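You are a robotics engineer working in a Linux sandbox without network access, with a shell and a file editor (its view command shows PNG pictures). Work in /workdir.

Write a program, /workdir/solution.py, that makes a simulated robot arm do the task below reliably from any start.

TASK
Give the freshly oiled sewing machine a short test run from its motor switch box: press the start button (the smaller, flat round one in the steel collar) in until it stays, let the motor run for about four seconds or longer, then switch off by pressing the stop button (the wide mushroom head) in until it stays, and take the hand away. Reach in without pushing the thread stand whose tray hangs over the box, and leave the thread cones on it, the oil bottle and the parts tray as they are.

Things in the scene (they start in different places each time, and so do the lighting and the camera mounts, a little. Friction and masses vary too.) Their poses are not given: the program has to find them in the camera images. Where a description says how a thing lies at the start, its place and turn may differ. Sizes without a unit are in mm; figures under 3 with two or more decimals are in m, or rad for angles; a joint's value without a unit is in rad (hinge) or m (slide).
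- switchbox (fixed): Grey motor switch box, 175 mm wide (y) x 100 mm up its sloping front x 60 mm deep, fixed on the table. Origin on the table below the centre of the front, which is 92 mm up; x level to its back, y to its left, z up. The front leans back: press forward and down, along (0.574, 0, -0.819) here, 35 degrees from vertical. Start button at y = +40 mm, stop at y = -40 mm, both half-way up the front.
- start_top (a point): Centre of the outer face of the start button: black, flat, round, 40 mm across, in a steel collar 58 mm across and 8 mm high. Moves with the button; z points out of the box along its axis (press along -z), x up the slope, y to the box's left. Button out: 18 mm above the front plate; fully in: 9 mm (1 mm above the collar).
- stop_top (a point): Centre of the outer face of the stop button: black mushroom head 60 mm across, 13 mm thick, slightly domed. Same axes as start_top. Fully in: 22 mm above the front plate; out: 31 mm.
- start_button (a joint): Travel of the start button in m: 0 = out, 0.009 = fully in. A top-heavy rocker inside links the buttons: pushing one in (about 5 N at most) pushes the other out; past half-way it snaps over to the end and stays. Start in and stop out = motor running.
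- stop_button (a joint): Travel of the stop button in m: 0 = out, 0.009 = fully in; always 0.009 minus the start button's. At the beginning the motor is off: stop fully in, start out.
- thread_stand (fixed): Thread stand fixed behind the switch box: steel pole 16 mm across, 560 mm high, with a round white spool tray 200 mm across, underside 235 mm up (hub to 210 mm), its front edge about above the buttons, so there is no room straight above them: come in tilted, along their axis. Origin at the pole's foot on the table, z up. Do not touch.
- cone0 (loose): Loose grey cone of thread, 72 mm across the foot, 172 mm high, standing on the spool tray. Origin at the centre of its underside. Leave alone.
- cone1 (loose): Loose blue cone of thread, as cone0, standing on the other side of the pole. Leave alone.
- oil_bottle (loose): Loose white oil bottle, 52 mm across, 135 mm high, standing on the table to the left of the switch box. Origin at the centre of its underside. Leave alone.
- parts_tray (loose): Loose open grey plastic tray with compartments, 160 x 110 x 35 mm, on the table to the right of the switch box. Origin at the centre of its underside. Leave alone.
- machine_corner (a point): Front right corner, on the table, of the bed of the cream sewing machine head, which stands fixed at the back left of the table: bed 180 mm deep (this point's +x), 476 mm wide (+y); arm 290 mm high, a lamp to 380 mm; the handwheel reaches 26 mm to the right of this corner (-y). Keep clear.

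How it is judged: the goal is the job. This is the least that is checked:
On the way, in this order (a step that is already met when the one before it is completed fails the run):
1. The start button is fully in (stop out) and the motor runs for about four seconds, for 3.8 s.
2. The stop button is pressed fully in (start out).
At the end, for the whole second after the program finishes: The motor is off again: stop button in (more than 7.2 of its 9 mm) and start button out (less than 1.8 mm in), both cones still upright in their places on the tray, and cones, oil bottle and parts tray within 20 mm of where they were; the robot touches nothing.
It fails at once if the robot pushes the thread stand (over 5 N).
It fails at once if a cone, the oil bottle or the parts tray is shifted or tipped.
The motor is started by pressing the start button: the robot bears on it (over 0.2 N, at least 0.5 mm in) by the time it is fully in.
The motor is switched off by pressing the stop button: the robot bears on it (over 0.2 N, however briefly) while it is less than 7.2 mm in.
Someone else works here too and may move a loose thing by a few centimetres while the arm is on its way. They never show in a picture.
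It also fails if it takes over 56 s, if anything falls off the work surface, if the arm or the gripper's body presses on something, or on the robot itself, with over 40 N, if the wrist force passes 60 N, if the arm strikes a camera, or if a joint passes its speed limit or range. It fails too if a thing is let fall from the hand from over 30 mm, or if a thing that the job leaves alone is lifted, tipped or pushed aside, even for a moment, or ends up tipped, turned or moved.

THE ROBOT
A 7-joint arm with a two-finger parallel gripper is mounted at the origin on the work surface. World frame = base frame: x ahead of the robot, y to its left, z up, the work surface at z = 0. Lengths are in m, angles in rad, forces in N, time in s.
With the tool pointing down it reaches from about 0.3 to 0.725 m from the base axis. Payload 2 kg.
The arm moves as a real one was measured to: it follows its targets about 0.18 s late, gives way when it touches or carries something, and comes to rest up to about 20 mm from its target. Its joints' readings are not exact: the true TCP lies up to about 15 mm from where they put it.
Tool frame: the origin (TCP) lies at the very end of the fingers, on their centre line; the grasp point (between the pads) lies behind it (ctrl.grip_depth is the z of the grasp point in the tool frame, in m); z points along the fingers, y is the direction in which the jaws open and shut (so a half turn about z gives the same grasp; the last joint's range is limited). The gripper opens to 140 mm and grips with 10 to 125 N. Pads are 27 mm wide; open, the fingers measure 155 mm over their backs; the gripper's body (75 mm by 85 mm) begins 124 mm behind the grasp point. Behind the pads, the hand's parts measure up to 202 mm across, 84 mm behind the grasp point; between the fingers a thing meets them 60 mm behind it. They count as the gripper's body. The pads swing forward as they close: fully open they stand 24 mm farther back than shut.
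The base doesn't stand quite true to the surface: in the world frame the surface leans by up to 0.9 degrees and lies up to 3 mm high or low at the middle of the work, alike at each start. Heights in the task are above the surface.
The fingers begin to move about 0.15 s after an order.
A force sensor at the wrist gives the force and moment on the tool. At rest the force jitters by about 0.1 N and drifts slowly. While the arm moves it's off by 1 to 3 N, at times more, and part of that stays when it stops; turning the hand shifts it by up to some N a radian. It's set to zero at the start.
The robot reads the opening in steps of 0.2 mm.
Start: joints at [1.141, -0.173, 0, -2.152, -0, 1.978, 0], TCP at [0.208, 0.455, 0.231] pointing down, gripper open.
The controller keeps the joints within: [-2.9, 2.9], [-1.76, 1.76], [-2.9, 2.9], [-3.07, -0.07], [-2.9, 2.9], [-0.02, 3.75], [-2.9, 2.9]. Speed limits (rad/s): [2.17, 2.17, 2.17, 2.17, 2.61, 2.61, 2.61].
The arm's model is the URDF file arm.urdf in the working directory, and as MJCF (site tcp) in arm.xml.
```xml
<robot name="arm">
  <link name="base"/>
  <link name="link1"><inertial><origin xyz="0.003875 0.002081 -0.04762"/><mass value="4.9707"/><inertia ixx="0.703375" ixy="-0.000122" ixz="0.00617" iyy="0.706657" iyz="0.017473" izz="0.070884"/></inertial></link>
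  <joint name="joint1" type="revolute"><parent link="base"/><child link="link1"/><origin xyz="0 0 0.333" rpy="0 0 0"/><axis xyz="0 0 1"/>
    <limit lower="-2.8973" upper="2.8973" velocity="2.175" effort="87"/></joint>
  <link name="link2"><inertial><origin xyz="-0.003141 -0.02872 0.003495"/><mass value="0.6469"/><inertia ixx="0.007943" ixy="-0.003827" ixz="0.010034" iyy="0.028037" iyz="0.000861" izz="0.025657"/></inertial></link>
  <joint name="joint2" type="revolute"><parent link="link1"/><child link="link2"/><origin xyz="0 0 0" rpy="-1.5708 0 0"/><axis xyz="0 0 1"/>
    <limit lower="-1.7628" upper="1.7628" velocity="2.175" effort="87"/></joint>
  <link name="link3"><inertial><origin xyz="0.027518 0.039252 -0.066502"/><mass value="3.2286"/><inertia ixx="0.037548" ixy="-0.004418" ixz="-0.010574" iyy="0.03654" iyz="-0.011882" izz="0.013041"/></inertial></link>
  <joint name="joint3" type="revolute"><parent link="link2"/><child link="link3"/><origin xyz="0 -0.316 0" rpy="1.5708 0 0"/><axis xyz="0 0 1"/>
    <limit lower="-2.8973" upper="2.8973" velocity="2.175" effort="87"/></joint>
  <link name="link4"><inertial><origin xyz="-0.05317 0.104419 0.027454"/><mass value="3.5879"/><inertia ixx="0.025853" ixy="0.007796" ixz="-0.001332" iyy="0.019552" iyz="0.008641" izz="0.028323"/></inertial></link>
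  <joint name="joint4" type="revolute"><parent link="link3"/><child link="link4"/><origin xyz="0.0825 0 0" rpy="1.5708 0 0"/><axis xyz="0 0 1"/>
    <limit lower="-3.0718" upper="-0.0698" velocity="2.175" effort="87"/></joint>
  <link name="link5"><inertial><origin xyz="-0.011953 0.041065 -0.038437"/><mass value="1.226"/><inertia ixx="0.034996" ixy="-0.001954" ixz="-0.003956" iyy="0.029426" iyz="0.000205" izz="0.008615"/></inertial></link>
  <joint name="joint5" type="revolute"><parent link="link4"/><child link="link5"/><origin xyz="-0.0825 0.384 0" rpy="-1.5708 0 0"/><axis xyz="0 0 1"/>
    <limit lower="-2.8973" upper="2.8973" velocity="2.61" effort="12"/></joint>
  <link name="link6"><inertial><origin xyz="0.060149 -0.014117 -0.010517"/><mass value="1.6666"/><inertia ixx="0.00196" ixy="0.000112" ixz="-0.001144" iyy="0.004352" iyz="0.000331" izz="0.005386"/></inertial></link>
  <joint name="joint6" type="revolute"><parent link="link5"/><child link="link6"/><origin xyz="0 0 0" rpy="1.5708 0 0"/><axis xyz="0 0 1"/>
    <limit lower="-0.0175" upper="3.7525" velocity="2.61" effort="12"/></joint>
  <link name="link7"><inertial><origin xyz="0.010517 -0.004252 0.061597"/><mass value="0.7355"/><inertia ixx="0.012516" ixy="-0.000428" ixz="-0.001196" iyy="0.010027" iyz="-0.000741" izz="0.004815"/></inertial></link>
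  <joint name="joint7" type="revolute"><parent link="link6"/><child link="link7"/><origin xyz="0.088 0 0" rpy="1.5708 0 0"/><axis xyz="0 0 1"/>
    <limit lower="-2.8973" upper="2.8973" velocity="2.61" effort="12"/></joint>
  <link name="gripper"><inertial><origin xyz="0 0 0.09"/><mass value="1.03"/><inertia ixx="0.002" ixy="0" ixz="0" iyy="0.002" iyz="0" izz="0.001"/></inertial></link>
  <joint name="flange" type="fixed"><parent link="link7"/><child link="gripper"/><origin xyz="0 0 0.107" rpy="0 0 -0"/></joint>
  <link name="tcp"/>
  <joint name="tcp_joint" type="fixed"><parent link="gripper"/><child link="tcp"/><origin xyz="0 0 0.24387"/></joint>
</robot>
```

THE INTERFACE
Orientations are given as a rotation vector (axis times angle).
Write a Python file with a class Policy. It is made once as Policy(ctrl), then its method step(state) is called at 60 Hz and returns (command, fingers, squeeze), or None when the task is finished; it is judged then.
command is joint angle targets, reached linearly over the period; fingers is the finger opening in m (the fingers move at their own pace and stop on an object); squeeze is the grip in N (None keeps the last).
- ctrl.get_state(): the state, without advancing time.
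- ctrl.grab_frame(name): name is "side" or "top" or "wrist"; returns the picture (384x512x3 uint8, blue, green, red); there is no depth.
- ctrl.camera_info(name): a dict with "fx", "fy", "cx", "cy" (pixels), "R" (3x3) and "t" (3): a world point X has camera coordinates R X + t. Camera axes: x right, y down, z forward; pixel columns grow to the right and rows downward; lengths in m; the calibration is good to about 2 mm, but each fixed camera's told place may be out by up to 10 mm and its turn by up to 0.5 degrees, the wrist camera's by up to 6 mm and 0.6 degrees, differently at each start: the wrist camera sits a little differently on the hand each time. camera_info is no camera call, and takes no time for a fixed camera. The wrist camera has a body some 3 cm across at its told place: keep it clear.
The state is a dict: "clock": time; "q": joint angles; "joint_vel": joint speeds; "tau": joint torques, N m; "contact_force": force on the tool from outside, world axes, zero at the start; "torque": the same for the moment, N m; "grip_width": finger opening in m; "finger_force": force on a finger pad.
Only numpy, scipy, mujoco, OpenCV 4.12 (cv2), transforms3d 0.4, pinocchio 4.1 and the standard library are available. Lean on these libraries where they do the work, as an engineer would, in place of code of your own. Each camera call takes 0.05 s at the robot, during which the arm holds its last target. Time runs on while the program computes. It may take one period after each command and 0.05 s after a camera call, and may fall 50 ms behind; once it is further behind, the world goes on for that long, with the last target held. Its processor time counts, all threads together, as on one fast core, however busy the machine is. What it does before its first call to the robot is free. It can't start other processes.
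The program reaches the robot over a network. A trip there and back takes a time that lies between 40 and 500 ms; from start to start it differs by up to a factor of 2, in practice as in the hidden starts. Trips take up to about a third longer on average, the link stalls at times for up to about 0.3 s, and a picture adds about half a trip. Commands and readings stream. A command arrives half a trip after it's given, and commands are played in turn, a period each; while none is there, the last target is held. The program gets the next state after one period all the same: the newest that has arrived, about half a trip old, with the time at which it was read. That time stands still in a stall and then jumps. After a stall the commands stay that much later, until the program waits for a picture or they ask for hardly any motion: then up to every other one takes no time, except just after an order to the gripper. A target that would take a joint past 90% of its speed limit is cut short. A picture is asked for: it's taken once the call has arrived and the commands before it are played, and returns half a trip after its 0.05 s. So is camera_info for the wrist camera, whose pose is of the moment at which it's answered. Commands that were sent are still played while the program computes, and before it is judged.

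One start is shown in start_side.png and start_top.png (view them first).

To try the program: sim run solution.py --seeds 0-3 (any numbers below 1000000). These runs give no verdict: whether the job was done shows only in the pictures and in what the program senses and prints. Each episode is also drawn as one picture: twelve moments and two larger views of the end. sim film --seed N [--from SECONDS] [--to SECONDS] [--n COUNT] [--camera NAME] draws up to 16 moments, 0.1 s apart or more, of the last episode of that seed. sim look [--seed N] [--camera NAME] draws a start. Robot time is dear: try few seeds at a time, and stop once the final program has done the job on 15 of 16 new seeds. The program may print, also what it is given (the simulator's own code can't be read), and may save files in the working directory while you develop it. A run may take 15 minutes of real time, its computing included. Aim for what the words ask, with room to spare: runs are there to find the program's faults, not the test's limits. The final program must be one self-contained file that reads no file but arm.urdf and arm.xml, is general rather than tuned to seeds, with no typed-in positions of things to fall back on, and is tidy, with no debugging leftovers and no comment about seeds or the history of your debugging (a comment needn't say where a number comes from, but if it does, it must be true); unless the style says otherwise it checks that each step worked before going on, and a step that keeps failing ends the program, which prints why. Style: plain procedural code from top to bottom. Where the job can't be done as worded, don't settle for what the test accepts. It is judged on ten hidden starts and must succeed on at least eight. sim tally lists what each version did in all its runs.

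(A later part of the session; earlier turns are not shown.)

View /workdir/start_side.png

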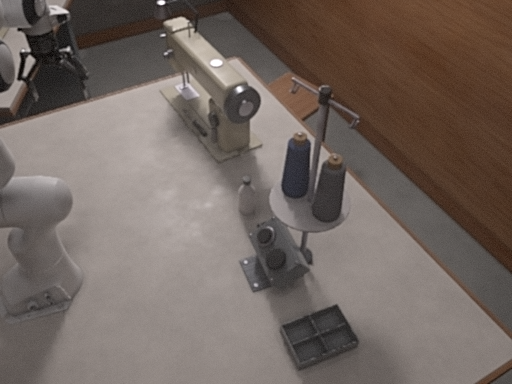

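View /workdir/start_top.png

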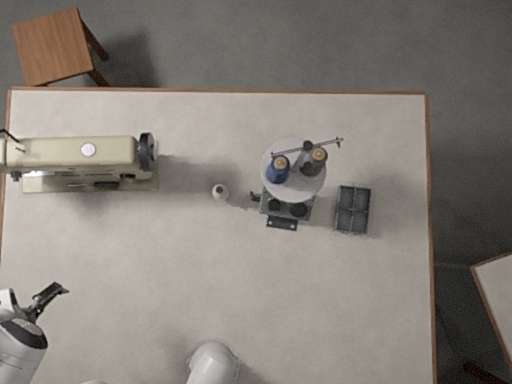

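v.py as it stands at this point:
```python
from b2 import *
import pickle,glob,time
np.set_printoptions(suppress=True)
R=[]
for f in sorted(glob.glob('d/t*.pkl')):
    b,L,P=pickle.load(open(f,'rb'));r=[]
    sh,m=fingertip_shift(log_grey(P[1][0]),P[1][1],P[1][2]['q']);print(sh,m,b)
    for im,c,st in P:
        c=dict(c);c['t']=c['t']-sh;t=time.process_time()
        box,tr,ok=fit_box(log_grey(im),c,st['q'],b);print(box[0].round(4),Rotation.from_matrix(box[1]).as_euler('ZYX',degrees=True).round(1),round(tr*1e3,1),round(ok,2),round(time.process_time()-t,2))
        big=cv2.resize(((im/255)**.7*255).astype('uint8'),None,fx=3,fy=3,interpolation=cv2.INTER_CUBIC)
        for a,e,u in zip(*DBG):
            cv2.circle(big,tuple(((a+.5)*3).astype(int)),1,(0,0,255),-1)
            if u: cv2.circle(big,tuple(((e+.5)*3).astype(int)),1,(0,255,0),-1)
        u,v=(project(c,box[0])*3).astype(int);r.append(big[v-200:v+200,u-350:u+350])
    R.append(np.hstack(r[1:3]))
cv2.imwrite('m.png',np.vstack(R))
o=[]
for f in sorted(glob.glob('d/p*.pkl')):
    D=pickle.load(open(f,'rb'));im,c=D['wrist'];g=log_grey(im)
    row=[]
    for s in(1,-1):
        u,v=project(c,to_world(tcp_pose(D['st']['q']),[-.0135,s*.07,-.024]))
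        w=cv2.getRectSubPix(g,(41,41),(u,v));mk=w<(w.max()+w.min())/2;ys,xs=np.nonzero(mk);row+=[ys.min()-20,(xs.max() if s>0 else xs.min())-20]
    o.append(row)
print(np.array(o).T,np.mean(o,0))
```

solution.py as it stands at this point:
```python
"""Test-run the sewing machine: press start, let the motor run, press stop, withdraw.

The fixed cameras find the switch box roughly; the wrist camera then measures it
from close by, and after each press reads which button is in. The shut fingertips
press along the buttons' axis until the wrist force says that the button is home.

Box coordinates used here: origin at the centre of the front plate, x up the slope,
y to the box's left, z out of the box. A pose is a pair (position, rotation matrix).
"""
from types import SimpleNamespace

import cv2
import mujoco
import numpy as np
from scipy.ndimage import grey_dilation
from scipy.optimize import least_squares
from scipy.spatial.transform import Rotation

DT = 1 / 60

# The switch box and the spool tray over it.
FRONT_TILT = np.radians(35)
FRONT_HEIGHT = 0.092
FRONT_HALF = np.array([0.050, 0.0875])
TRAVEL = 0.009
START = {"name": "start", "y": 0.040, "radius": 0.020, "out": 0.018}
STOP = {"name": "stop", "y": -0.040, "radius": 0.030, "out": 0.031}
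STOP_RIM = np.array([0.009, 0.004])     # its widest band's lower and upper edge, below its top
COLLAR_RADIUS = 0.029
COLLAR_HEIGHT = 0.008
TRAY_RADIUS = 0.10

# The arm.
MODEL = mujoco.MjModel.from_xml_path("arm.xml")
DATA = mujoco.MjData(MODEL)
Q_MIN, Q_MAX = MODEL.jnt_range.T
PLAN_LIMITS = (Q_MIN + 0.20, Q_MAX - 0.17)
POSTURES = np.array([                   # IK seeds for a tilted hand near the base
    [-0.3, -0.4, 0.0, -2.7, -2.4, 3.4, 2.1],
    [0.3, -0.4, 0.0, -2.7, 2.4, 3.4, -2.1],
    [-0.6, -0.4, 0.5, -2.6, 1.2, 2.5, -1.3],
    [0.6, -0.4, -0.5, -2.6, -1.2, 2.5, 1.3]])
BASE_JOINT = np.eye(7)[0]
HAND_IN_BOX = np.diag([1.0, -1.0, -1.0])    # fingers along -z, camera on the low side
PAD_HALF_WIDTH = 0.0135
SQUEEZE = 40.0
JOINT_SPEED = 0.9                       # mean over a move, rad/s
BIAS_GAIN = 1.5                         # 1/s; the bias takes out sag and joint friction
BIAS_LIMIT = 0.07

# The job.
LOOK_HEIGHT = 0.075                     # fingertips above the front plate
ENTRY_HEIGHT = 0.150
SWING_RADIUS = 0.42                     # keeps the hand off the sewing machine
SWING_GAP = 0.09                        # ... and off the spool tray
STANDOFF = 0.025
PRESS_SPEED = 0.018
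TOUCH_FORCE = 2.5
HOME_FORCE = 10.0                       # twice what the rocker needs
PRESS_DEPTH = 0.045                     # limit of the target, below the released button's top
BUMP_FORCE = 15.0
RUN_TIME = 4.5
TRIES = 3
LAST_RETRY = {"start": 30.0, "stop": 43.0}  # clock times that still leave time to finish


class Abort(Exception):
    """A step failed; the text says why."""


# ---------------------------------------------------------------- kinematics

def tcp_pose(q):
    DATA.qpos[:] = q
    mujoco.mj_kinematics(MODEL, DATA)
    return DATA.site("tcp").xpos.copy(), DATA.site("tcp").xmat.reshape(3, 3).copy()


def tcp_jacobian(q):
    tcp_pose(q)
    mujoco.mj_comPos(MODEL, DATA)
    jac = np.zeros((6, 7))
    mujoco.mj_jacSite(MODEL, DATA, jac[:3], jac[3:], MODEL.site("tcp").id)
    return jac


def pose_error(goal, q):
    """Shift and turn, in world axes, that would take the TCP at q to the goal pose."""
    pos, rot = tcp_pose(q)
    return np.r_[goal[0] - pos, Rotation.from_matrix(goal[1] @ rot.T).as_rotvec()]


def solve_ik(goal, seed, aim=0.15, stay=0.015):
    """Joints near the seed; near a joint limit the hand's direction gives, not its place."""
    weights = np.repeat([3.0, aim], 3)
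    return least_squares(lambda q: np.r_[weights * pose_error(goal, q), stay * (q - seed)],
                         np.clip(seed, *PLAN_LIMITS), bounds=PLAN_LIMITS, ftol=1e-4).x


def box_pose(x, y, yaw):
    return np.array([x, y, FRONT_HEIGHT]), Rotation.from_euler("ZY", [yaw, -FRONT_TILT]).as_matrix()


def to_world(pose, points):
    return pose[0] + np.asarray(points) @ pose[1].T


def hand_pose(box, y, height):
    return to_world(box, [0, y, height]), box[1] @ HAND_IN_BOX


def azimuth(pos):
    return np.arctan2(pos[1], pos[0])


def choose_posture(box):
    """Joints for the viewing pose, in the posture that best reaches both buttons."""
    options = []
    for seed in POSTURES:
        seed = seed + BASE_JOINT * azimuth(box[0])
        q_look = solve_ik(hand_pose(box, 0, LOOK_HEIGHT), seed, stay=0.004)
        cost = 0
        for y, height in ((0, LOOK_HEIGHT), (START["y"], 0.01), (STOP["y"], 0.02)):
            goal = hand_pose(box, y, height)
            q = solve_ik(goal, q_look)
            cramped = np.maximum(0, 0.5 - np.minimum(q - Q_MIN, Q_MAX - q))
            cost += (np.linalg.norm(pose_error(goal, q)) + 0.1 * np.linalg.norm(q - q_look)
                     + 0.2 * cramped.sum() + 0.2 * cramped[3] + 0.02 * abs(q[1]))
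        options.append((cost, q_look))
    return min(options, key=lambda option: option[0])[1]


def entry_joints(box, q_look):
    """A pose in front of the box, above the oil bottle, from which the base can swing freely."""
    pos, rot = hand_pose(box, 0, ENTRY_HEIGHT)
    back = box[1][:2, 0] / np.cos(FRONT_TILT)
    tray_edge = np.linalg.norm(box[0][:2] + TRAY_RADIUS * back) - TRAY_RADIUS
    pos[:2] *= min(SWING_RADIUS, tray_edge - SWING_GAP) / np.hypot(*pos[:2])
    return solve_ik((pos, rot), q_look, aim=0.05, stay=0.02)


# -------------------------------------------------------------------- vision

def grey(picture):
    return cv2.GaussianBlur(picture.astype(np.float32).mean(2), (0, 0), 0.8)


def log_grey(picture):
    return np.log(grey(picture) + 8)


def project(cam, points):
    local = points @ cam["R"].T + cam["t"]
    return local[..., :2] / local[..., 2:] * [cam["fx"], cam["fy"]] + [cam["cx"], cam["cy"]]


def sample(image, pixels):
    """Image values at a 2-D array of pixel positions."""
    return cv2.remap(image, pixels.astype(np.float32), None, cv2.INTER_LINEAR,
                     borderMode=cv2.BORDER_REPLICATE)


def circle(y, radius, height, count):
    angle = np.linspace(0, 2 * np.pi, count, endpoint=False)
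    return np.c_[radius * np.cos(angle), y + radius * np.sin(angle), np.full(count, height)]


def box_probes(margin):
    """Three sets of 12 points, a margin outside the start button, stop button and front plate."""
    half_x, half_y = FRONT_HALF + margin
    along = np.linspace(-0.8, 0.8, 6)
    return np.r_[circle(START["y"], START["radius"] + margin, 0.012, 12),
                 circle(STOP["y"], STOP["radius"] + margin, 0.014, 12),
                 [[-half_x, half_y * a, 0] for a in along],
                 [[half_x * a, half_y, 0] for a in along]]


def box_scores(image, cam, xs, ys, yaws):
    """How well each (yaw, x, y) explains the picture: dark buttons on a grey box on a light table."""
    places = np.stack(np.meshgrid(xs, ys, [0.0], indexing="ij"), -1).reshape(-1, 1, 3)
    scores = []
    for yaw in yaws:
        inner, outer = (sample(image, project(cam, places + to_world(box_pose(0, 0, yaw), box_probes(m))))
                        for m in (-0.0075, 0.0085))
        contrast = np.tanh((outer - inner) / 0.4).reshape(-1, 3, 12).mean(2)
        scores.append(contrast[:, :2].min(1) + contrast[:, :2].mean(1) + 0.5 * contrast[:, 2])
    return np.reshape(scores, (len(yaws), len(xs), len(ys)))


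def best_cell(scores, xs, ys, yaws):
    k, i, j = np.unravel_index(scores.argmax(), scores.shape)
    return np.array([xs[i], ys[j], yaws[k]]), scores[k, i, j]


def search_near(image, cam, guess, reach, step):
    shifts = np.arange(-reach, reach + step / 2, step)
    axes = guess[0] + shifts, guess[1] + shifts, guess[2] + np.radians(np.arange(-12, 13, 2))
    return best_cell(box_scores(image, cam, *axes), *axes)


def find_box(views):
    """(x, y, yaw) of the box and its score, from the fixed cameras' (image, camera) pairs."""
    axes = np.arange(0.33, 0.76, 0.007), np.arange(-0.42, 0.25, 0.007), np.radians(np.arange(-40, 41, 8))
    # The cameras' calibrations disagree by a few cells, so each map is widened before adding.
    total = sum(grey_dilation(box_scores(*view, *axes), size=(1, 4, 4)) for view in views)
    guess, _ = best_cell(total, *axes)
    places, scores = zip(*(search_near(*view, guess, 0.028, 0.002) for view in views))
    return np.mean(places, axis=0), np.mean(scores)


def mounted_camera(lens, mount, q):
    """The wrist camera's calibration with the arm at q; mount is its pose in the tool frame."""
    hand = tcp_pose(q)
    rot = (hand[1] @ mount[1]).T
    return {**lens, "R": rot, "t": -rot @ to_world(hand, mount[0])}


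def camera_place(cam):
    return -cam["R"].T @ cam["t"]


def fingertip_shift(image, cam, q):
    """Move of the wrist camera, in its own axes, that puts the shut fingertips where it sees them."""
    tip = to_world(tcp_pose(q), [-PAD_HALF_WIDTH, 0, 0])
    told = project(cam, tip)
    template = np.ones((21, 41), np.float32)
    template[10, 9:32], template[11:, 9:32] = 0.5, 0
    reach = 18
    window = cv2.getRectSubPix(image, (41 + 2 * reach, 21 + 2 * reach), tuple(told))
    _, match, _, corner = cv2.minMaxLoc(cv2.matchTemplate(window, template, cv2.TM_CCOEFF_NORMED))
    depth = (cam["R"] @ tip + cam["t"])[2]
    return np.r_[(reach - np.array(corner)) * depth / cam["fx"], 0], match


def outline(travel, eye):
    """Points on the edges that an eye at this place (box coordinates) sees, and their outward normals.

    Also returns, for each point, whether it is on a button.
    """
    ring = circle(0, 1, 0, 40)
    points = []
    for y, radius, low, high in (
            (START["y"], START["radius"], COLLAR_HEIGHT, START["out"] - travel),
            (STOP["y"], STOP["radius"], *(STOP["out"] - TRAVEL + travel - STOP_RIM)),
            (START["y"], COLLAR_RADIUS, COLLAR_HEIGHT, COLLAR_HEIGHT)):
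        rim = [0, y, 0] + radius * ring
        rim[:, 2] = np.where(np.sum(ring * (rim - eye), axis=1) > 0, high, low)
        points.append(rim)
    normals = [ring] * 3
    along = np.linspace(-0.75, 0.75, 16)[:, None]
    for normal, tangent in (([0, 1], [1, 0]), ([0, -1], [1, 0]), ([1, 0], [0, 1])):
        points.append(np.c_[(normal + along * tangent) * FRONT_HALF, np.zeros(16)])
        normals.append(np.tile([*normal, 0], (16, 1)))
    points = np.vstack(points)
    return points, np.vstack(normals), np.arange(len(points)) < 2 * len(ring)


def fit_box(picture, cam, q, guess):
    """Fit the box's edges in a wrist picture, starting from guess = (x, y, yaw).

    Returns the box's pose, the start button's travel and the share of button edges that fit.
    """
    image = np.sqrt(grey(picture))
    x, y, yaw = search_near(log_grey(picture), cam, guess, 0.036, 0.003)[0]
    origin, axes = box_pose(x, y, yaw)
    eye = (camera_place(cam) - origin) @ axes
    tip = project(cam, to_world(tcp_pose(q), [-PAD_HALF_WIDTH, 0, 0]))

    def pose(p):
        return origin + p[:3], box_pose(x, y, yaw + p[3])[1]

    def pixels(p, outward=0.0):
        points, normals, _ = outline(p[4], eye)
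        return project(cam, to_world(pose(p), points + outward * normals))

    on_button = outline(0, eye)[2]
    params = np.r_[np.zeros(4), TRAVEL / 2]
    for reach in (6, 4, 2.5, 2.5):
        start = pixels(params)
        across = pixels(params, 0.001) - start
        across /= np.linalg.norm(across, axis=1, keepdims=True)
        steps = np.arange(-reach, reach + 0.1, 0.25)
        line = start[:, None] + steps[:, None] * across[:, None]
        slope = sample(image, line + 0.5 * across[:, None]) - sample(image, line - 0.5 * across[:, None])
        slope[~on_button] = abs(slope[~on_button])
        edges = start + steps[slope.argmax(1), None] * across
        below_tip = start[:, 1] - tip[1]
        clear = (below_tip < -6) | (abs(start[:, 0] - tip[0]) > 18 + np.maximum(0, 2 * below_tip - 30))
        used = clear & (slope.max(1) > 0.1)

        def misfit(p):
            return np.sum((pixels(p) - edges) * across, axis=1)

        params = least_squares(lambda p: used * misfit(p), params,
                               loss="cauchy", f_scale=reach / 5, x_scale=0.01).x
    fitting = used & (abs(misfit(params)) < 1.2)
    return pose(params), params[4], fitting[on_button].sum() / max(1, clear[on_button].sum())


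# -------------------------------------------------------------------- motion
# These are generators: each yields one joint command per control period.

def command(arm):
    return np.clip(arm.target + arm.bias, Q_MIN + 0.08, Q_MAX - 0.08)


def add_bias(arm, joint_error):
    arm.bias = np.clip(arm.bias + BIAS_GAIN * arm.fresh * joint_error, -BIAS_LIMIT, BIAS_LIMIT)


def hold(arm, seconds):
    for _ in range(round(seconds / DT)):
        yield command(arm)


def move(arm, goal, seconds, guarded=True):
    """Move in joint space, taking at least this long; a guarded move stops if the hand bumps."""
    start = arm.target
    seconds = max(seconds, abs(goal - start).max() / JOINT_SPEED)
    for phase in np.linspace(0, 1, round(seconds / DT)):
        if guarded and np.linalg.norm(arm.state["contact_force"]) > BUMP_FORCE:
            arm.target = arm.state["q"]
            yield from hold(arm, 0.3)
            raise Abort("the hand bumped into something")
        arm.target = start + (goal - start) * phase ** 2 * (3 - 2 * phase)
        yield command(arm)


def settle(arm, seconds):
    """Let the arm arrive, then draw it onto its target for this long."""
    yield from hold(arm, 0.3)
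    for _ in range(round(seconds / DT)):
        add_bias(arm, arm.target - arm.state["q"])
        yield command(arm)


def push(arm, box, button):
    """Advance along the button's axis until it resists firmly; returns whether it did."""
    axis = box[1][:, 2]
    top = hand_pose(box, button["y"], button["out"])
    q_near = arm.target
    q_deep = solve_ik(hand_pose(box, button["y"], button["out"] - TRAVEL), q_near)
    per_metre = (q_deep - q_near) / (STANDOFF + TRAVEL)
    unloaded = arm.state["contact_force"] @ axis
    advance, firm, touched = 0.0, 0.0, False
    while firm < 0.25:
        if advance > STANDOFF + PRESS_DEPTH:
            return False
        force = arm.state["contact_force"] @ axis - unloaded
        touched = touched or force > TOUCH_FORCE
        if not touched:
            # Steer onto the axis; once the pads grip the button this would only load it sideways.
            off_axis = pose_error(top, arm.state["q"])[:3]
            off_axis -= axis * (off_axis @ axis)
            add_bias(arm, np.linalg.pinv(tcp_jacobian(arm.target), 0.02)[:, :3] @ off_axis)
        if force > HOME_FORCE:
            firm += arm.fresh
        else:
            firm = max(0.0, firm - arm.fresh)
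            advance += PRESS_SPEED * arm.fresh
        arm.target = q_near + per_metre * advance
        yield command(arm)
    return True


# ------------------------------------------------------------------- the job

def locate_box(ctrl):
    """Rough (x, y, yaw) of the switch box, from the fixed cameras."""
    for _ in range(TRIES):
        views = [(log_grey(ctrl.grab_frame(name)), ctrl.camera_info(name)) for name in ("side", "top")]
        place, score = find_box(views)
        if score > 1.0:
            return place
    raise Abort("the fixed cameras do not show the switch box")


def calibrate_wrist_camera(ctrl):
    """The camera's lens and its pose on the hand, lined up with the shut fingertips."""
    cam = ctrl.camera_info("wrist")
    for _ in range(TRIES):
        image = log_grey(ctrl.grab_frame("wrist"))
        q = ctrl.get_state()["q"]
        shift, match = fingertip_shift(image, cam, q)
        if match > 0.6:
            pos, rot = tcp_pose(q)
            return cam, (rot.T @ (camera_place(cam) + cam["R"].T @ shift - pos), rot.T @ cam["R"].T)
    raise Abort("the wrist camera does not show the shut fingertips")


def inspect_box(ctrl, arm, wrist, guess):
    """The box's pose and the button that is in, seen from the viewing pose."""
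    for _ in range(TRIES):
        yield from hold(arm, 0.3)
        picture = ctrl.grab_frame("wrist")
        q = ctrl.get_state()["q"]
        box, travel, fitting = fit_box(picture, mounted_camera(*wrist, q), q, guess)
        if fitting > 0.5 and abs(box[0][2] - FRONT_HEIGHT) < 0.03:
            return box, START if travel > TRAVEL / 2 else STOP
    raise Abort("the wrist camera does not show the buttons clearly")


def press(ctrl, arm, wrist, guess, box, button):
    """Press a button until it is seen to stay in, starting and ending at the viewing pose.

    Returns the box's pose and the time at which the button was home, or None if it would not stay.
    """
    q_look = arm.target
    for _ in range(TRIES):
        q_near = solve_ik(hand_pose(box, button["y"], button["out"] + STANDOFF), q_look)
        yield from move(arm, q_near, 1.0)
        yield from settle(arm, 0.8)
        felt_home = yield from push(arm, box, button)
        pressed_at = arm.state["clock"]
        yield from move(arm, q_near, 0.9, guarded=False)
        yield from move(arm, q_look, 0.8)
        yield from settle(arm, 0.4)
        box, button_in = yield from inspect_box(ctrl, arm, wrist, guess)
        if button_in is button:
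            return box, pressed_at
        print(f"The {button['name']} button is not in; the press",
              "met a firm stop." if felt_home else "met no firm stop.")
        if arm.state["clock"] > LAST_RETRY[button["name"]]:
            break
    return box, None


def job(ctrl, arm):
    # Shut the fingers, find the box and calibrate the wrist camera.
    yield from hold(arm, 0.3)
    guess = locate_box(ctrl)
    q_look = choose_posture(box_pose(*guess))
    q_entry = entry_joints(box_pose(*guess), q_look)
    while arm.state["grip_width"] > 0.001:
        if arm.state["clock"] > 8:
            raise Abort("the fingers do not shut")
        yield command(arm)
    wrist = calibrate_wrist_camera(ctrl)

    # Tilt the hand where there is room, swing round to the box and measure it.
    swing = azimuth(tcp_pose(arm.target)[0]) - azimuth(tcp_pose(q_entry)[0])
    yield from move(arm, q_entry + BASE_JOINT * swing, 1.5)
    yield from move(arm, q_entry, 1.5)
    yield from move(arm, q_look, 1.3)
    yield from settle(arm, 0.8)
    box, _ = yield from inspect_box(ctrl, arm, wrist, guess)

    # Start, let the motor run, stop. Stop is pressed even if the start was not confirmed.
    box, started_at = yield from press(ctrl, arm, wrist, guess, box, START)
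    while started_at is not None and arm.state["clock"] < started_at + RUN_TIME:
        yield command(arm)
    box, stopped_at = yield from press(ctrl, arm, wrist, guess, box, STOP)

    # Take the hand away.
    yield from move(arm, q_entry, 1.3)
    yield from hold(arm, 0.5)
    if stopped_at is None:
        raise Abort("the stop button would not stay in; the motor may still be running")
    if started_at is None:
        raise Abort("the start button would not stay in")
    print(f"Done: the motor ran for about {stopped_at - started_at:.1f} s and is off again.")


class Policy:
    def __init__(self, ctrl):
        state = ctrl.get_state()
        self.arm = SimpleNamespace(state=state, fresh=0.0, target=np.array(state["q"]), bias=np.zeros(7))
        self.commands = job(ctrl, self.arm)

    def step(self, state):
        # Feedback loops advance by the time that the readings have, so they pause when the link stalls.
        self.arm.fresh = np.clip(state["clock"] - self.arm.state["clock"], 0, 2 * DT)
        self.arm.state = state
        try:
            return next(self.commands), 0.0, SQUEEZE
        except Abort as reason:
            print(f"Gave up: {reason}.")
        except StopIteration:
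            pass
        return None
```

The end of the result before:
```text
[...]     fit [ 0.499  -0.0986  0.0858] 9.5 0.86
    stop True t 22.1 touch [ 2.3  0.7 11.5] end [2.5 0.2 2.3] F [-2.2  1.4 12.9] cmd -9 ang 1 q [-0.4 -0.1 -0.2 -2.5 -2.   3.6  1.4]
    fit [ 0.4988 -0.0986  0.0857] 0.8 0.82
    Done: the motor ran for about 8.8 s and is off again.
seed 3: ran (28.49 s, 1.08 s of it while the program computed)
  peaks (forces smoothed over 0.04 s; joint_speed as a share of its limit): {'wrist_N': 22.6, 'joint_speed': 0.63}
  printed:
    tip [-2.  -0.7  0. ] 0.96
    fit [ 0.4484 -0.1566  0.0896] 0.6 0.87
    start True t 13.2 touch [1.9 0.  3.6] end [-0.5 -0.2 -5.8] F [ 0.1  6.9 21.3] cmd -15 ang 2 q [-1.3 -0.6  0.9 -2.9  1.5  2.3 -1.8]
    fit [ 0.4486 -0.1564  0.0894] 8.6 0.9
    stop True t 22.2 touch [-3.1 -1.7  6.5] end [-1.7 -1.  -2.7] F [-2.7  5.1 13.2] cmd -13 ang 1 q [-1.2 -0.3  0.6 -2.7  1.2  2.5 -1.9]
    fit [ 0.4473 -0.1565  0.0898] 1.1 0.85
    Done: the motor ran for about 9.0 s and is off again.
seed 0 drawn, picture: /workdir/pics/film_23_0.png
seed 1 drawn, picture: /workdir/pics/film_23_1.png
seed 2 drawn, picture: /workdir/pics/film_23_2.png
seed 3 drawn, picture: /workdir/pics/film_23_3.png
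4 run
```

```bash
cd /workdir; cat > v.py <<'E'
from solution import *
import solution as S,pickle,glob
import sys
np.set_printoptions(suppress=True)
R=[];fs=sorted(glob.glob('d/r_*.pkl'))
plot=np.full((400,1600,3),255,'uint8')
for n,f in enumerate(fs[:4]):
    L=pickle.load(open(f,'rb'));r=[]
    for (im,c,q,g),_ in L['fits'][:2]:
        box,tr,ok=fit_box(im,c,q,g);pts=outline(TRAVEL*(tr>.0045),(camera_place(c)-box[0])@box[1])[0]
        big=cv2.resize(((im/255)**.7*255).astype('uint8'),None,fx=4,fy=4,interpolation=cv2.INTER_CUBIC)
        for a in project(c,to_world(box,pts)): cv2.circle(big,tuple(((a+.5)*4).round().astype(int)),1,(0,0,255),-1)
        u,v=(project(c,box[0])*4).astype(int);r.append(big[v-200:v+240,u-420:u+420])
    R.append(np.hstack(r))
    for k,(i,j,box,b) in enumerate(L['push']):
        St=[l[0] for l in L['log'][i:j+70]];F=np.array([(s['contact_force']-St[0]['contact_force'])@box[1][:,2] for s in St]);P=np.array([(tcp_pose(s['q'])[0]-box[0])@box[1][:,2]-b['out'] for s in St])*1e3
        t=np.arange(len(F))*1.7+n*400
        cv2.polylines(plot,[np.c_[t,190+200*k-F*7].astype('int32')],0,(0,0,255));cv2.polylines(plot,[np.c_[t,150+200*k-P*5].astype('int32')],0,(255,0,0))
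cv2.imwrite('m.png',np.vstack(R));cv2.imwrite('p.png',plot)
E
python v.py
```

View /workdir/m.png

View /workdir/p.png

View /workdir/pics/film_23_3.png

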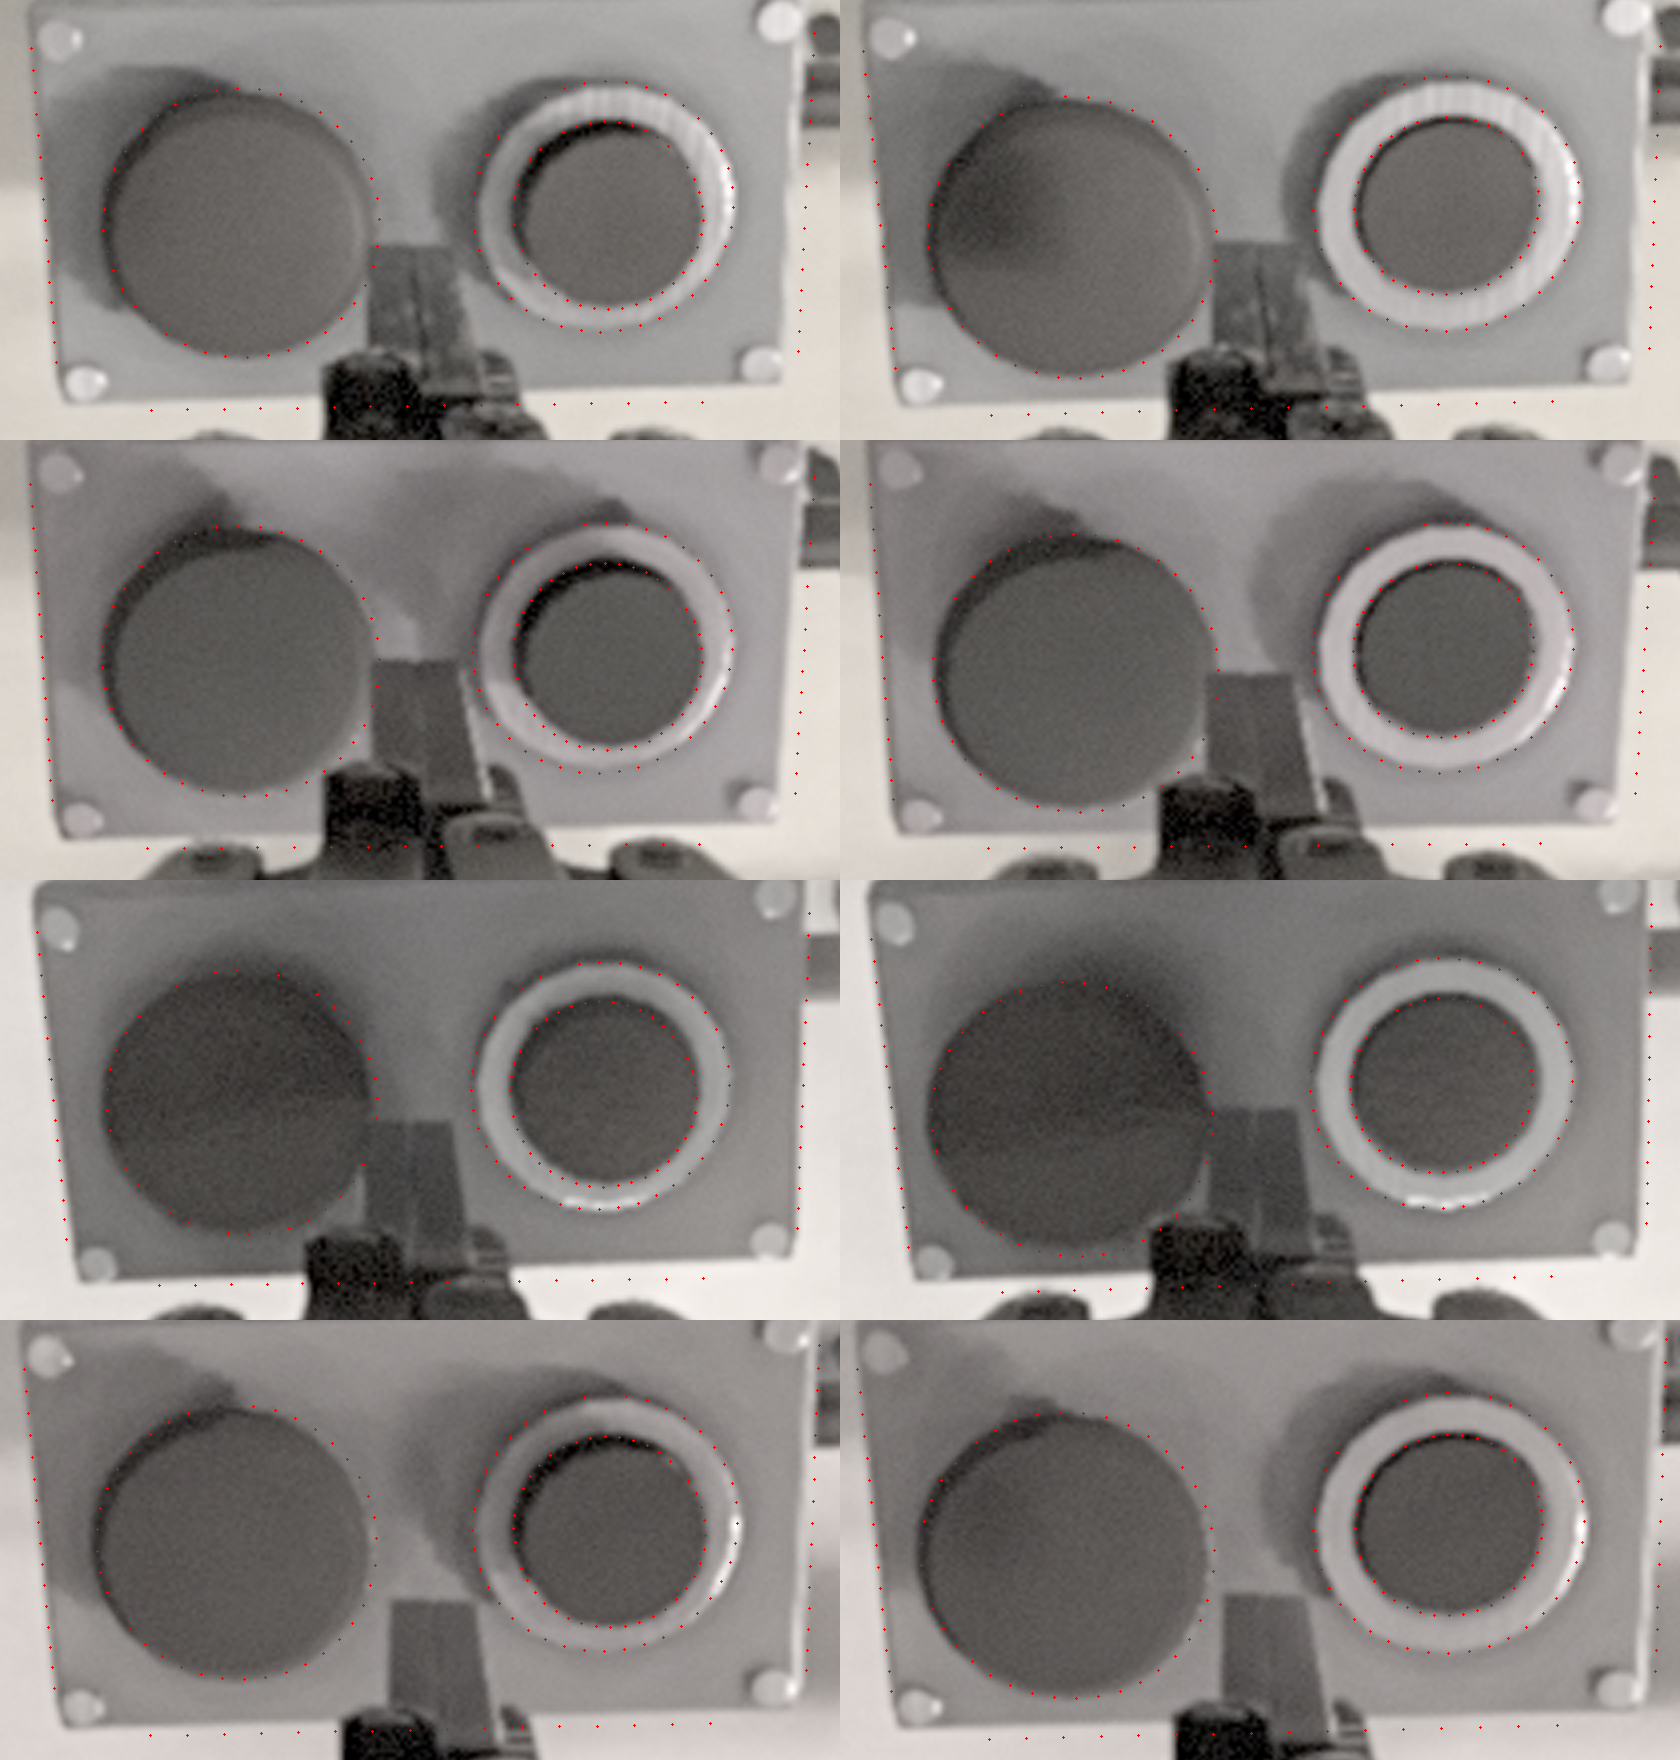

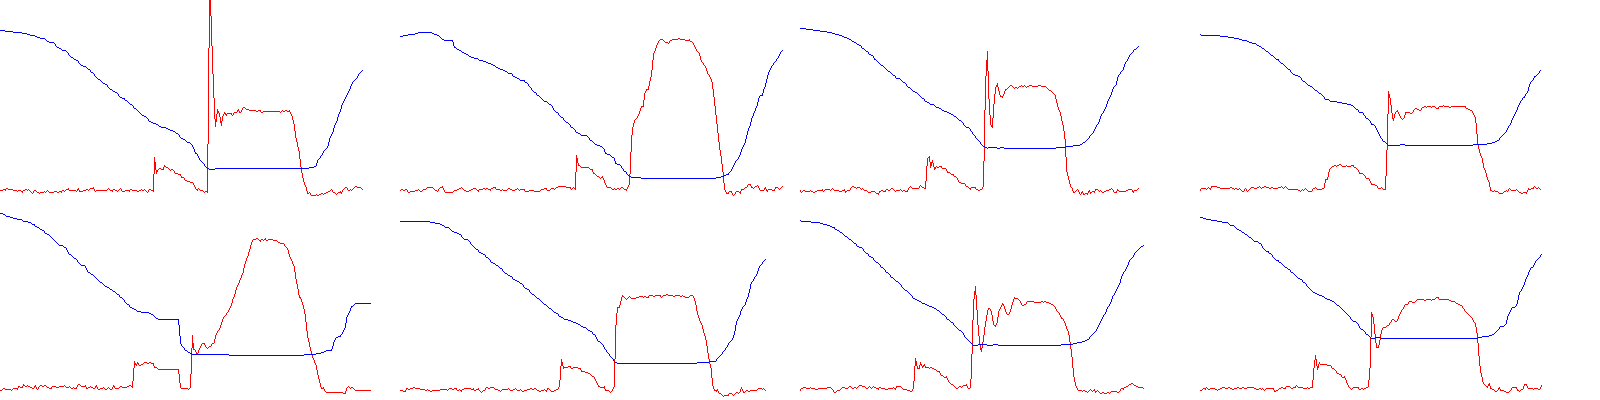

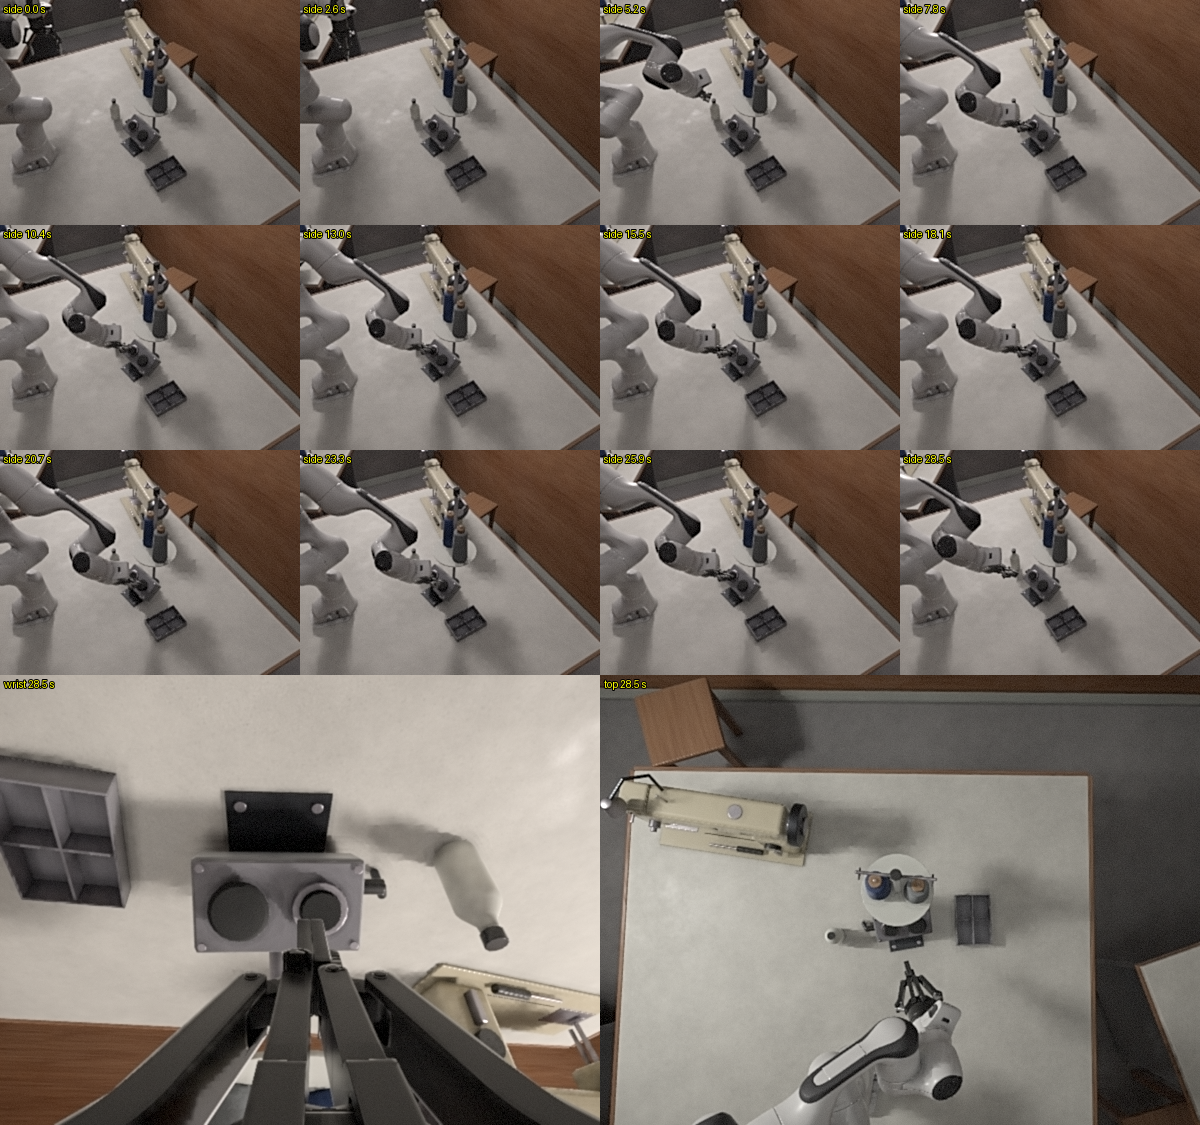

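```bash
cd /workdir; python - <<'E'
s=open('solution.py').read()
s=s.replace("FRONT_HALF = np.array([0.050, 0.0875])\n","FRONT_HALF = np.array([0.050, 0.0875])\nFRONT_INSET = 0.002                     # the outline seen from the front lies this far inside\n")
s=s.replace("(normal + along * tangent) * FRONT_HALF,","(normal + along * tangent) * (FRONT_HALF - FRONT_INSET),")
s=s.replace("""(START["y"], START["radius"], COLLAR_HEIGHT, START["out"] - travel)""","""(START["y"], START["radius"], START_FOOT, START["out"] - travel)""")
s=s.replace("COLLAR_RADIUS = 0.029\n","START_FOOT = 0.006                      # its dark side seems to end this high, in the collar's bore\nCOLLAR_RADIUS = 0.029\n")
open('solution.py','w').write(s)
E
cat > cal.py <<'E'
import solution as S,pickle,glob,numpy as np,itertools,functools
from multiprocessing import Pool
np.set_printoptions(suppress=True,linewidth=200)
Ls=[pickle.load(open(f,'rb')) for f in sorted(glob.glob('d/r_*.pkl'))]
sn=S.search_near;C={}
def c(im,cam,g,*a):
    k=float(im.sum())
    if k not in C:C[k]=sn(im,cam,g,*a)
    return C[k]
S.search_near=c
def ev(p):
    S.FRONT_INSET,S.START_FOOT=p[0]/1e3,p[1]/1e3;S.STOP_RIM=np.array(p[2:])/1e3
    r=[[S.fit_box(*a) for a,_ in L['fits'][:2]] for L in Ls]
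    tr=np.array([[x[1] for x in y] for y in r])*1e3
    dz=[(y[0][0][0]-L['fits'][0][1][0][0])@y[0][0][1][:,2]*1e3 for y,L in zip(r,Ls)]
    return p,np.sqrt(((tr-[0,9])**2).mean()).round(2),np.mean([[x[2] for x in y] for y in r]).round(3),tr.T.round(1).tolist(),np.round(dz,1)
with Pool(4) as P: R=P.map(ev,list(itertools.product((1.5,2.5,3.5),(4,6,8),(7,9,12),(2,4,6))))
for r in sorted(R,key=lambda r:r[1])[:10]:print(*r)
print()
for r in sorted(R,key=lambda r:-r[2])[:10]:print(*r)
E
OMP_NUM_THREADS=1 python cal.py
```

```text
(1.5, 8, 7, 4) 1.16 0.819 [[1.8, 2.4, 0.3, 0.6], [9.4, 9.4, 8.3, 9.7]] [1.6 0.1 3.3 3.4]
(1.5, 8, 9, 2) 1.16 0.763 [[1.4, 2.2, -0.5, 0.5], [9.2, 8.7, 7.2, 8.9]] [ 0.7 -0.5  2.9  2.9]
(1.5, 8, 9, 4) 1.16 0.82 [[1.6, 2.5, 0.5, 0.6], [9.5, 8.8, 8.3, 9.7]] [1.4 0.1 3.1 3.5]
(1.5, 8, 12, 4) 1.16 0.751 [[1.8, 2.3, 0.5, 0.9], [9.7, 9.1, 8.3, 9.7]] [1.3 0.4 3.2 3.5]
(1.5, 8, 7, 2) 1.17 0.79 [[1.1, 2.0, -0.4, 0.4], [9.1, 7.9, 7.0, 8.8]] [ 1.  -0.2  2.8  2.9]
(1.5, 8, 12, 2) 1.19 0.721 [[1.5, 2.2, -0.3, 0.6], [9.1, 8.2, 7.2, 8.7]] [ 1.  -0.7  2.7  2.7]
(1.5, 8, 12, 6) 1.3 0.823 [[2.0, 1.6, 1.7, 1.5], [9.8, 9.2, 9.5, 9.9]] [2.1 1.5 3.3 4. ]
(2.5, 8, 9, 2) 1.35 0.772 [[1.6, 1.6, 0.1, 0.2], [9.9, 8.2, 6.2, 8.9]] [2.9 1.4 3.9 2.6]
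(3.5, 8, 7, 2) 1.36 0.766 [[1.0, 0.9, 1.8, 1.8], [9.7, 8.1, 6.8, 9.5]] [ 0.2 -0.5  9.4  7.5]
(2.5, 8, 7, 2) 1.37 0.796 [[1.5, 1.7, -0.3, 0.1], [9.7, 8.0, 6.1, 9.1]] [ 2.8 -1.   5.3  2.3]

(3.5, 4, 7, 6) 2.89 0.884 [[4.5, 3.9, 2.8, 2.8], [11.9, 11.1, 8.6, 10.6]] [5.5 1.3 6.5 3.5]
(2.5, 6, 7, 6) 2.26 0.882 [[3.6, 3.6, 1.9, 2.1], [11.2, 10.3, 8.2, 9.3]] [3.4 1.8 5.8 4.6]
(2.5, 4, 7, 6) 2.83 0.881 [[3.9, 4.6, 2.4, 2.8], [12.0, 11.4, 8.8, 9.3]] [3.3 1.3 5.4 3.9]
(2.5, 8, 7, 6) 1.71 0.872 [[2.8, 3.1, 1.2, 0.6], [10.5, 9.7, 7.9, 9.6]] [3.6 0.3 6.2 5.4]
(1.5, 4, 7, 6) 2.68 0.867 [[4.1, 3.6, 2.6, 2.5], [11.7, 10.8, 9.7, 11.0]] [2.2 1.1 3.3 3.5]
(3.5, 8, 7, 6) 1.76 0.857 [[3.1, 2.0, 1.2, 0.8], [11.1, 10.1, 7.1, 9.5]] [5.6 0.9 7.3 5.1]
(1.5, 6, 7, 6) 2.12 0.852 [[3.4, 2.8, 2.0, 2.1], [11.0, 10.4, 9.3, 10.5]] [2.  1.2 3.3 3.9]
(1.5, 8, 7, 6) 1.42 0.852 [[2.1, 1.5, 1.8, 1.4], [10.3, 9.9, 9.6, 10.1]] [2.1 1.7 3.4 4.2]
(3.5, 6, 7, 6) 2.26 0.849 [[3.4, 3.3, 1.8, 1.7], [11.6, 10.8, 7.8, 10.1]] [5.8 0.9 6.6 4.2]
(3.5, 4, 9, 6) 3.08 0.84 [[4.7, 4.2, 3.0, 2.4], [12.8, 10.9, 8.4, 10.8]] [5.7 1.2 6.4 3.3]
```

```bash
cd /workdir; python - <<'E'
s=open('solution.py').read()
def rep(a,b):
    global s
    assert s.count(a)==1,a
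    s=s.replace(a,b)
rep("START_FOOT = 0.006                      # its dark side seems to end this high, in the collar's bore\n","")
rep('START["radius"], START_FOOT,','START["radius"], COLLAR_HEIGHT,')
rep("np.array([0.009, 0.004])","np.array([0.008, 0.004])")
rep("STANDOFF = 0.025\nPRESS_SPEED = 0.018\nTOUCH_FORCE = 2.5","STANDOFF = 0.030\nAPPROACH_SPEED = 0.020\nPRESS_SPEED = 0.010\nTOUCH_FORCE = 2.0")
rep("advance += PRESS_SPEED * arm.fresh","advance += (PRESS_SPEED if touched else APPROACH_SPEED) * arm.fresh")
rep("LOOK_HEIGHT = 0.075 ","LOOK_HEIGHT = 0.075 ")
rep('{"start": 30.0, "stop": 43.0}','{"start": 29.0, "stop": 41.0}')
rep('''    """The box's pose and the button that is in, seen from the viewing pose."""''','''    """The box's pose and the button that is in, seen from the viewing pose; None, None if unclear."""''')
rep('''    raise Abort("the wrist camera does not show the buttons clearly")
''','''    return None, None
''')
rep('''        box, button_in = yield from inspect_box(ctrl, arm, wrist, guess)
''','''        seen, button_in = yield from inspect_box(ctrl, arm, wrist, guess)
        box = seen or box
''')
rep('''button is not in; the press"''','''button is not seen to be in; the press"''')
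rep('''    box, _ = yield from inspect_box(ctrl, arm, wrist, guess)
''','''    box, _ = yield from inspect_box(ctrl, arm, wrist, guess)
    if box is None:
        raise Abort("the wrist camera does not show the buttons clearly")
''')
rep("or None if it would not stay.","or None if it was never seen in.")
rep("the stop button would not stay in;","the stop button was not seen to stay in;")
rep("the start button would not stay in","the start button was not seen to stay in")
open('solution.py','w').write(s)
E
cat solution.py wrap.txt > dbg.py; sim run dbg.py --seeds 4-11 | grep -v drawn
```

```text
seed 4: ran (29.5 s, 1.01 s of it while the program computed)
  peaks (forces smoothed over 0.04 s; joint_speed as a share of its limit): {'wrist_N': 13.81, 'joint_speed': 0.63}
  printed:
    tip [-2.   2.7  0. ] 0.96
    fit [ 0.4862 -0.1945  0.0869] 0.8 0.71
    start True t 13.8 touch [-2.7 -1.4  6.1] end [-2.3 -1.  -3. ] F [-2.8 -1.6 11.1] cmd -8 ang 1 q [-0.7 -0.1  0.2 -2.5 -2.3  3.3  2.2]
    fit [ 0.4905 -0.1952  0.0871] 7.6 0.94
    stop True t 23.2 touch [ 0.6  2.8 10.4] end [0.2 1.6 1.4] F [-3.1  1.6 13.5] cmd -9 ang 2 q [-0.7 -0.  -0.1 -2.5 -2.1  3.5  1.6]
    fit [ 0.4894 -0.195   0.0867] 0.4 0.81
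    Done: the motor ran for about 9.4 s and is off again.
seed 5: ran (30.51 s, 0.69 s of it while the program computed)
  peaks (forces smoothed over 0.04 s; joint_speed as a share of its limit): {'wrist_N': 13.34, 'joint_speed': 0.62}
  printed:
    tip [-3.4  5.4  0. ] 0.96
    fit [ 0.5555 -0.1217  0.0922] -2.4 0.8
    start True t 14.3 touch [-1.6  1.6  5.5] end [-1.3  0.3 -3.7] F [-3.4  0.4 12.9] cmd -16 ang 1 q [ 0.2  0.1 -0.1 -2.3  2.4  3.4 -2.1]
    fit [ 0.5558 -0.1215  0.0922] 7.9 0.77
    stop True t 24.4 touch [-2.9  2.2  7.6] end [-2.5  2.  -1.6] F [-1.7  1.1 11.5] cmd -17 ang 1 q [ 0.2 -0.  -0.3 -2.4  2.5  3.3 -2.3]
    fit [ 0.5557 -0.1219  0.0918] -1.7 0.82
    Done: the motor ran for about 10.1 s and is off again.
seed 6: ran (29.15 s, 0.83 s of it while the program computed)
  peaks (forces smoothed over 0.04 s; joint_speed as a share of its limit): {'wrist_N': 13.72, 'joint_speed': 0.63}
  printed:
    tip [-3.4 -1.4  0. ] 0.97
    fit [ 0.4995 -0.2266  0.0945] 1.1 0.71
    start True t 13.3 touch [-0.8  0.5 -0. ] end [-1.7  0.7 -9.2] F [-3.5  3.1 12.8] cmd -17 ang 1 q [-0.9 -0.2  0.6 -2.7  1.5  2.9 -1.6]
    fit [ 0.5011 -0.2262  0.0935] 9.6 0.87
    stop True t 23.0 touch [-2.1 -2.3  4.2] end [-1.4 -1.8 -5.1] F [-3.4  3.2 10.9] cmd -15 ang 2 q [-1.1 -0.1  0.5 -2.6  1.2  2.7 -1.7]
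    fit [ 0.5001 -0.2266  0.0937] 1.8 0.78
    Done: the motor ran for about 9.7 s and is off again.
seed 7: ran (30.55 s, 1.1 s of it while the program computed)
  peaks (forces smoothed over 0.04 s; joint_speed as a share of its limit): {'wrist_N': 13.5, 'joint_speed': 0.52}
  printed:
    tip [ 0.  -0.7  0. ] 0.97
    fit [0.4738 0.0133 0.0956] 0.6 0.7
    start True t 14.5 touch [2.5 2.6 2.9] end [-0.1  3.7 -6.3] F [-0.9 -2.3 13.1] cmd -12 ang 2 q [ 0.1 -0.1  0.4 -2.6  2.   3.5 -1.4]
    fit [0.4739 0.0137 0.0966] 8.0 0.74
    stop True t 24.4 touch [ 0.2 -0.7  3.8] end [-0.6  0.2 -5.5] F [-2.9 -0.1 13.1] cmd -17 ang 1 q [ 0.1 -0.3  0.2 -2.7  2.3  3.4 -2. ]
    fit [0.4735 0.0132 0.0962] 0.4 0.77
    Done: the motor ran for about 9.9 s and is off again.
seed 8: ran (29.84 s, 1.06 s of it while the program computed)
  peaks (forces smoothed over 0.04 s; joint_speed as a share of its limit): {'wrist_N': 13.2, 'joint_speed': 0.61}
  printed:
    tip [ 0.  -1.4  0. ] 0.96
    fit [ 0.5075 -0.0489  0.0893] 1.1 0.93
    start True t 14.1 touch [-2.9  0.6  3.3] end [-2.7 -0.4 -5.7] F [-3.1  1.4 12.9] cmd -15 ang 3 q [-0.2 -0.1 -0.2 -2.6 -2.1  3.4  1.7]
    fit [ 0.5072 -0.0488  0.0899] 8.8 0.89
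    stop True t 23.7 touch [0.7 1.1 4.5] end [-0.1  0.2 -4.4] F [-2.6  2.8 12.4] cmd -15 ang 2 q [-0.3 -0.  -0.3 -2.5 -2.   3.6  1.4]
    fit [ 0.5075 -0.0491  0.0896] 1.0 0.93
    Done: the motor ran for about 9.6 s and is off again.
seed 9: ran (29.07 s, 1.05 s of it while the program computed)
  peaks (forces smoothed over 0.04 s; joint_speed as a share of its limit): {'wrist_N': 12.88, 'joint_speed': 0.63}
  printed:
    tip [-4.8  0.7  0. ] 0.97
    fit [ 0.5891 -0.1693  0.0919] 0.3 0.77
    start True t 12.6 touch [-0.5  0.1  3. ] end [-1.1  0.2 -6. ] F [-2.9  2.8 10.1] cmd -10 ang 0 q [-0.8 -0.   0.6 -2.5  1.3  2.9 -1.6]
    fit [ 0.5891 -0.1689  0.092 ] 9.5 0.79
    stop True t 22.9 touch [-1.4 -0.4  5.2] end [-1.5 -0.6 -4.2] F [-2.2  3.6 12.5] cmd -19 ang 2 q [-0.9  0.1  0.5 -2.4  1.   2.7 -1.6]
    fit [ 0.5885 -0.1696  0.0921] 0.5 0.7
    Done: the motor ran for about 10.3 s and is off again.
seed 10: ran (30.41 s, 0.95 s of it while the program computed)
  peaks (forces smoothed over 0.04 s; joint_speed as a share of its limit): {'wrist_N': 13.78, 'joint_speed': 0.63}
  printed:
    tip [ 2.7 -2.   0. ] 0.96
    fit [ 0.4857 -0.263   0.0866] 1.5 0.78
    start True t 14.7 touch [-0.5 -1.1  7.4] end [-0.7 -0.4 -1.9] F [-1.6 -1.3 11.4] cmd -15 ang 0 q [-0.8 -0.   0.2 -2.4 -2.4  3.3  2.2]
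    fit [ 0.4873 -0.2637  0.0862] 10.1 0.76
    stop True t 24.2 touch [-0.3  0.9 10.6] end [-0.5 -1.6  1.6] F [-3.3  1.4 12.8] cmd -10 ang 2 q [-0.8  0.  -0.  -2.4 -2.3  3.5  1.9]
    fit [ 0.4866 -0.2629  0.0862] 2.2 0.74
    Done: the motor ran for about 9.5 s and is off again.
seed 11: ran (27.76 s, 0.85 s of it while the program computed)
  peaks (forces smoothed over 0.04 s; joint_speed as a share of its limit): {'wrist_N': 13.11, 'joint_speed': 0.67}
  printed:
    tip [-4.1 -3.4  0. ] 0.96
    fit [ 0.6124 -0.141   0.0908] 2.1 0.8
    start True t 12.1 touch [-0.2  0.6  7.1] end [-0.6  0.6 -1.7] F [-3.3 -1.8 11.3] cmd -7 ang 0 q [ 0.4  0.1 -0.7 -2.5 -1.1  3.1  1.3]
    fit [ 0.6124 -0.1412  0.0914] 9.2 0.88
    stop True t 21.5 touch [ 0.4 -0.3  8.1] end [ 0.  -0.5 -0.9] F [-3.8 -1.1 12.1] cmd -9 ang 0 q [ 0.4 -0.  -0.8 -2.5 -1.1  3.2  1. ]
    fit [ 0.6121 -0.1411  0.0912] 1.9 0.88
    Done: the motor ran for about 9.4 s and is off again.
8 run
```

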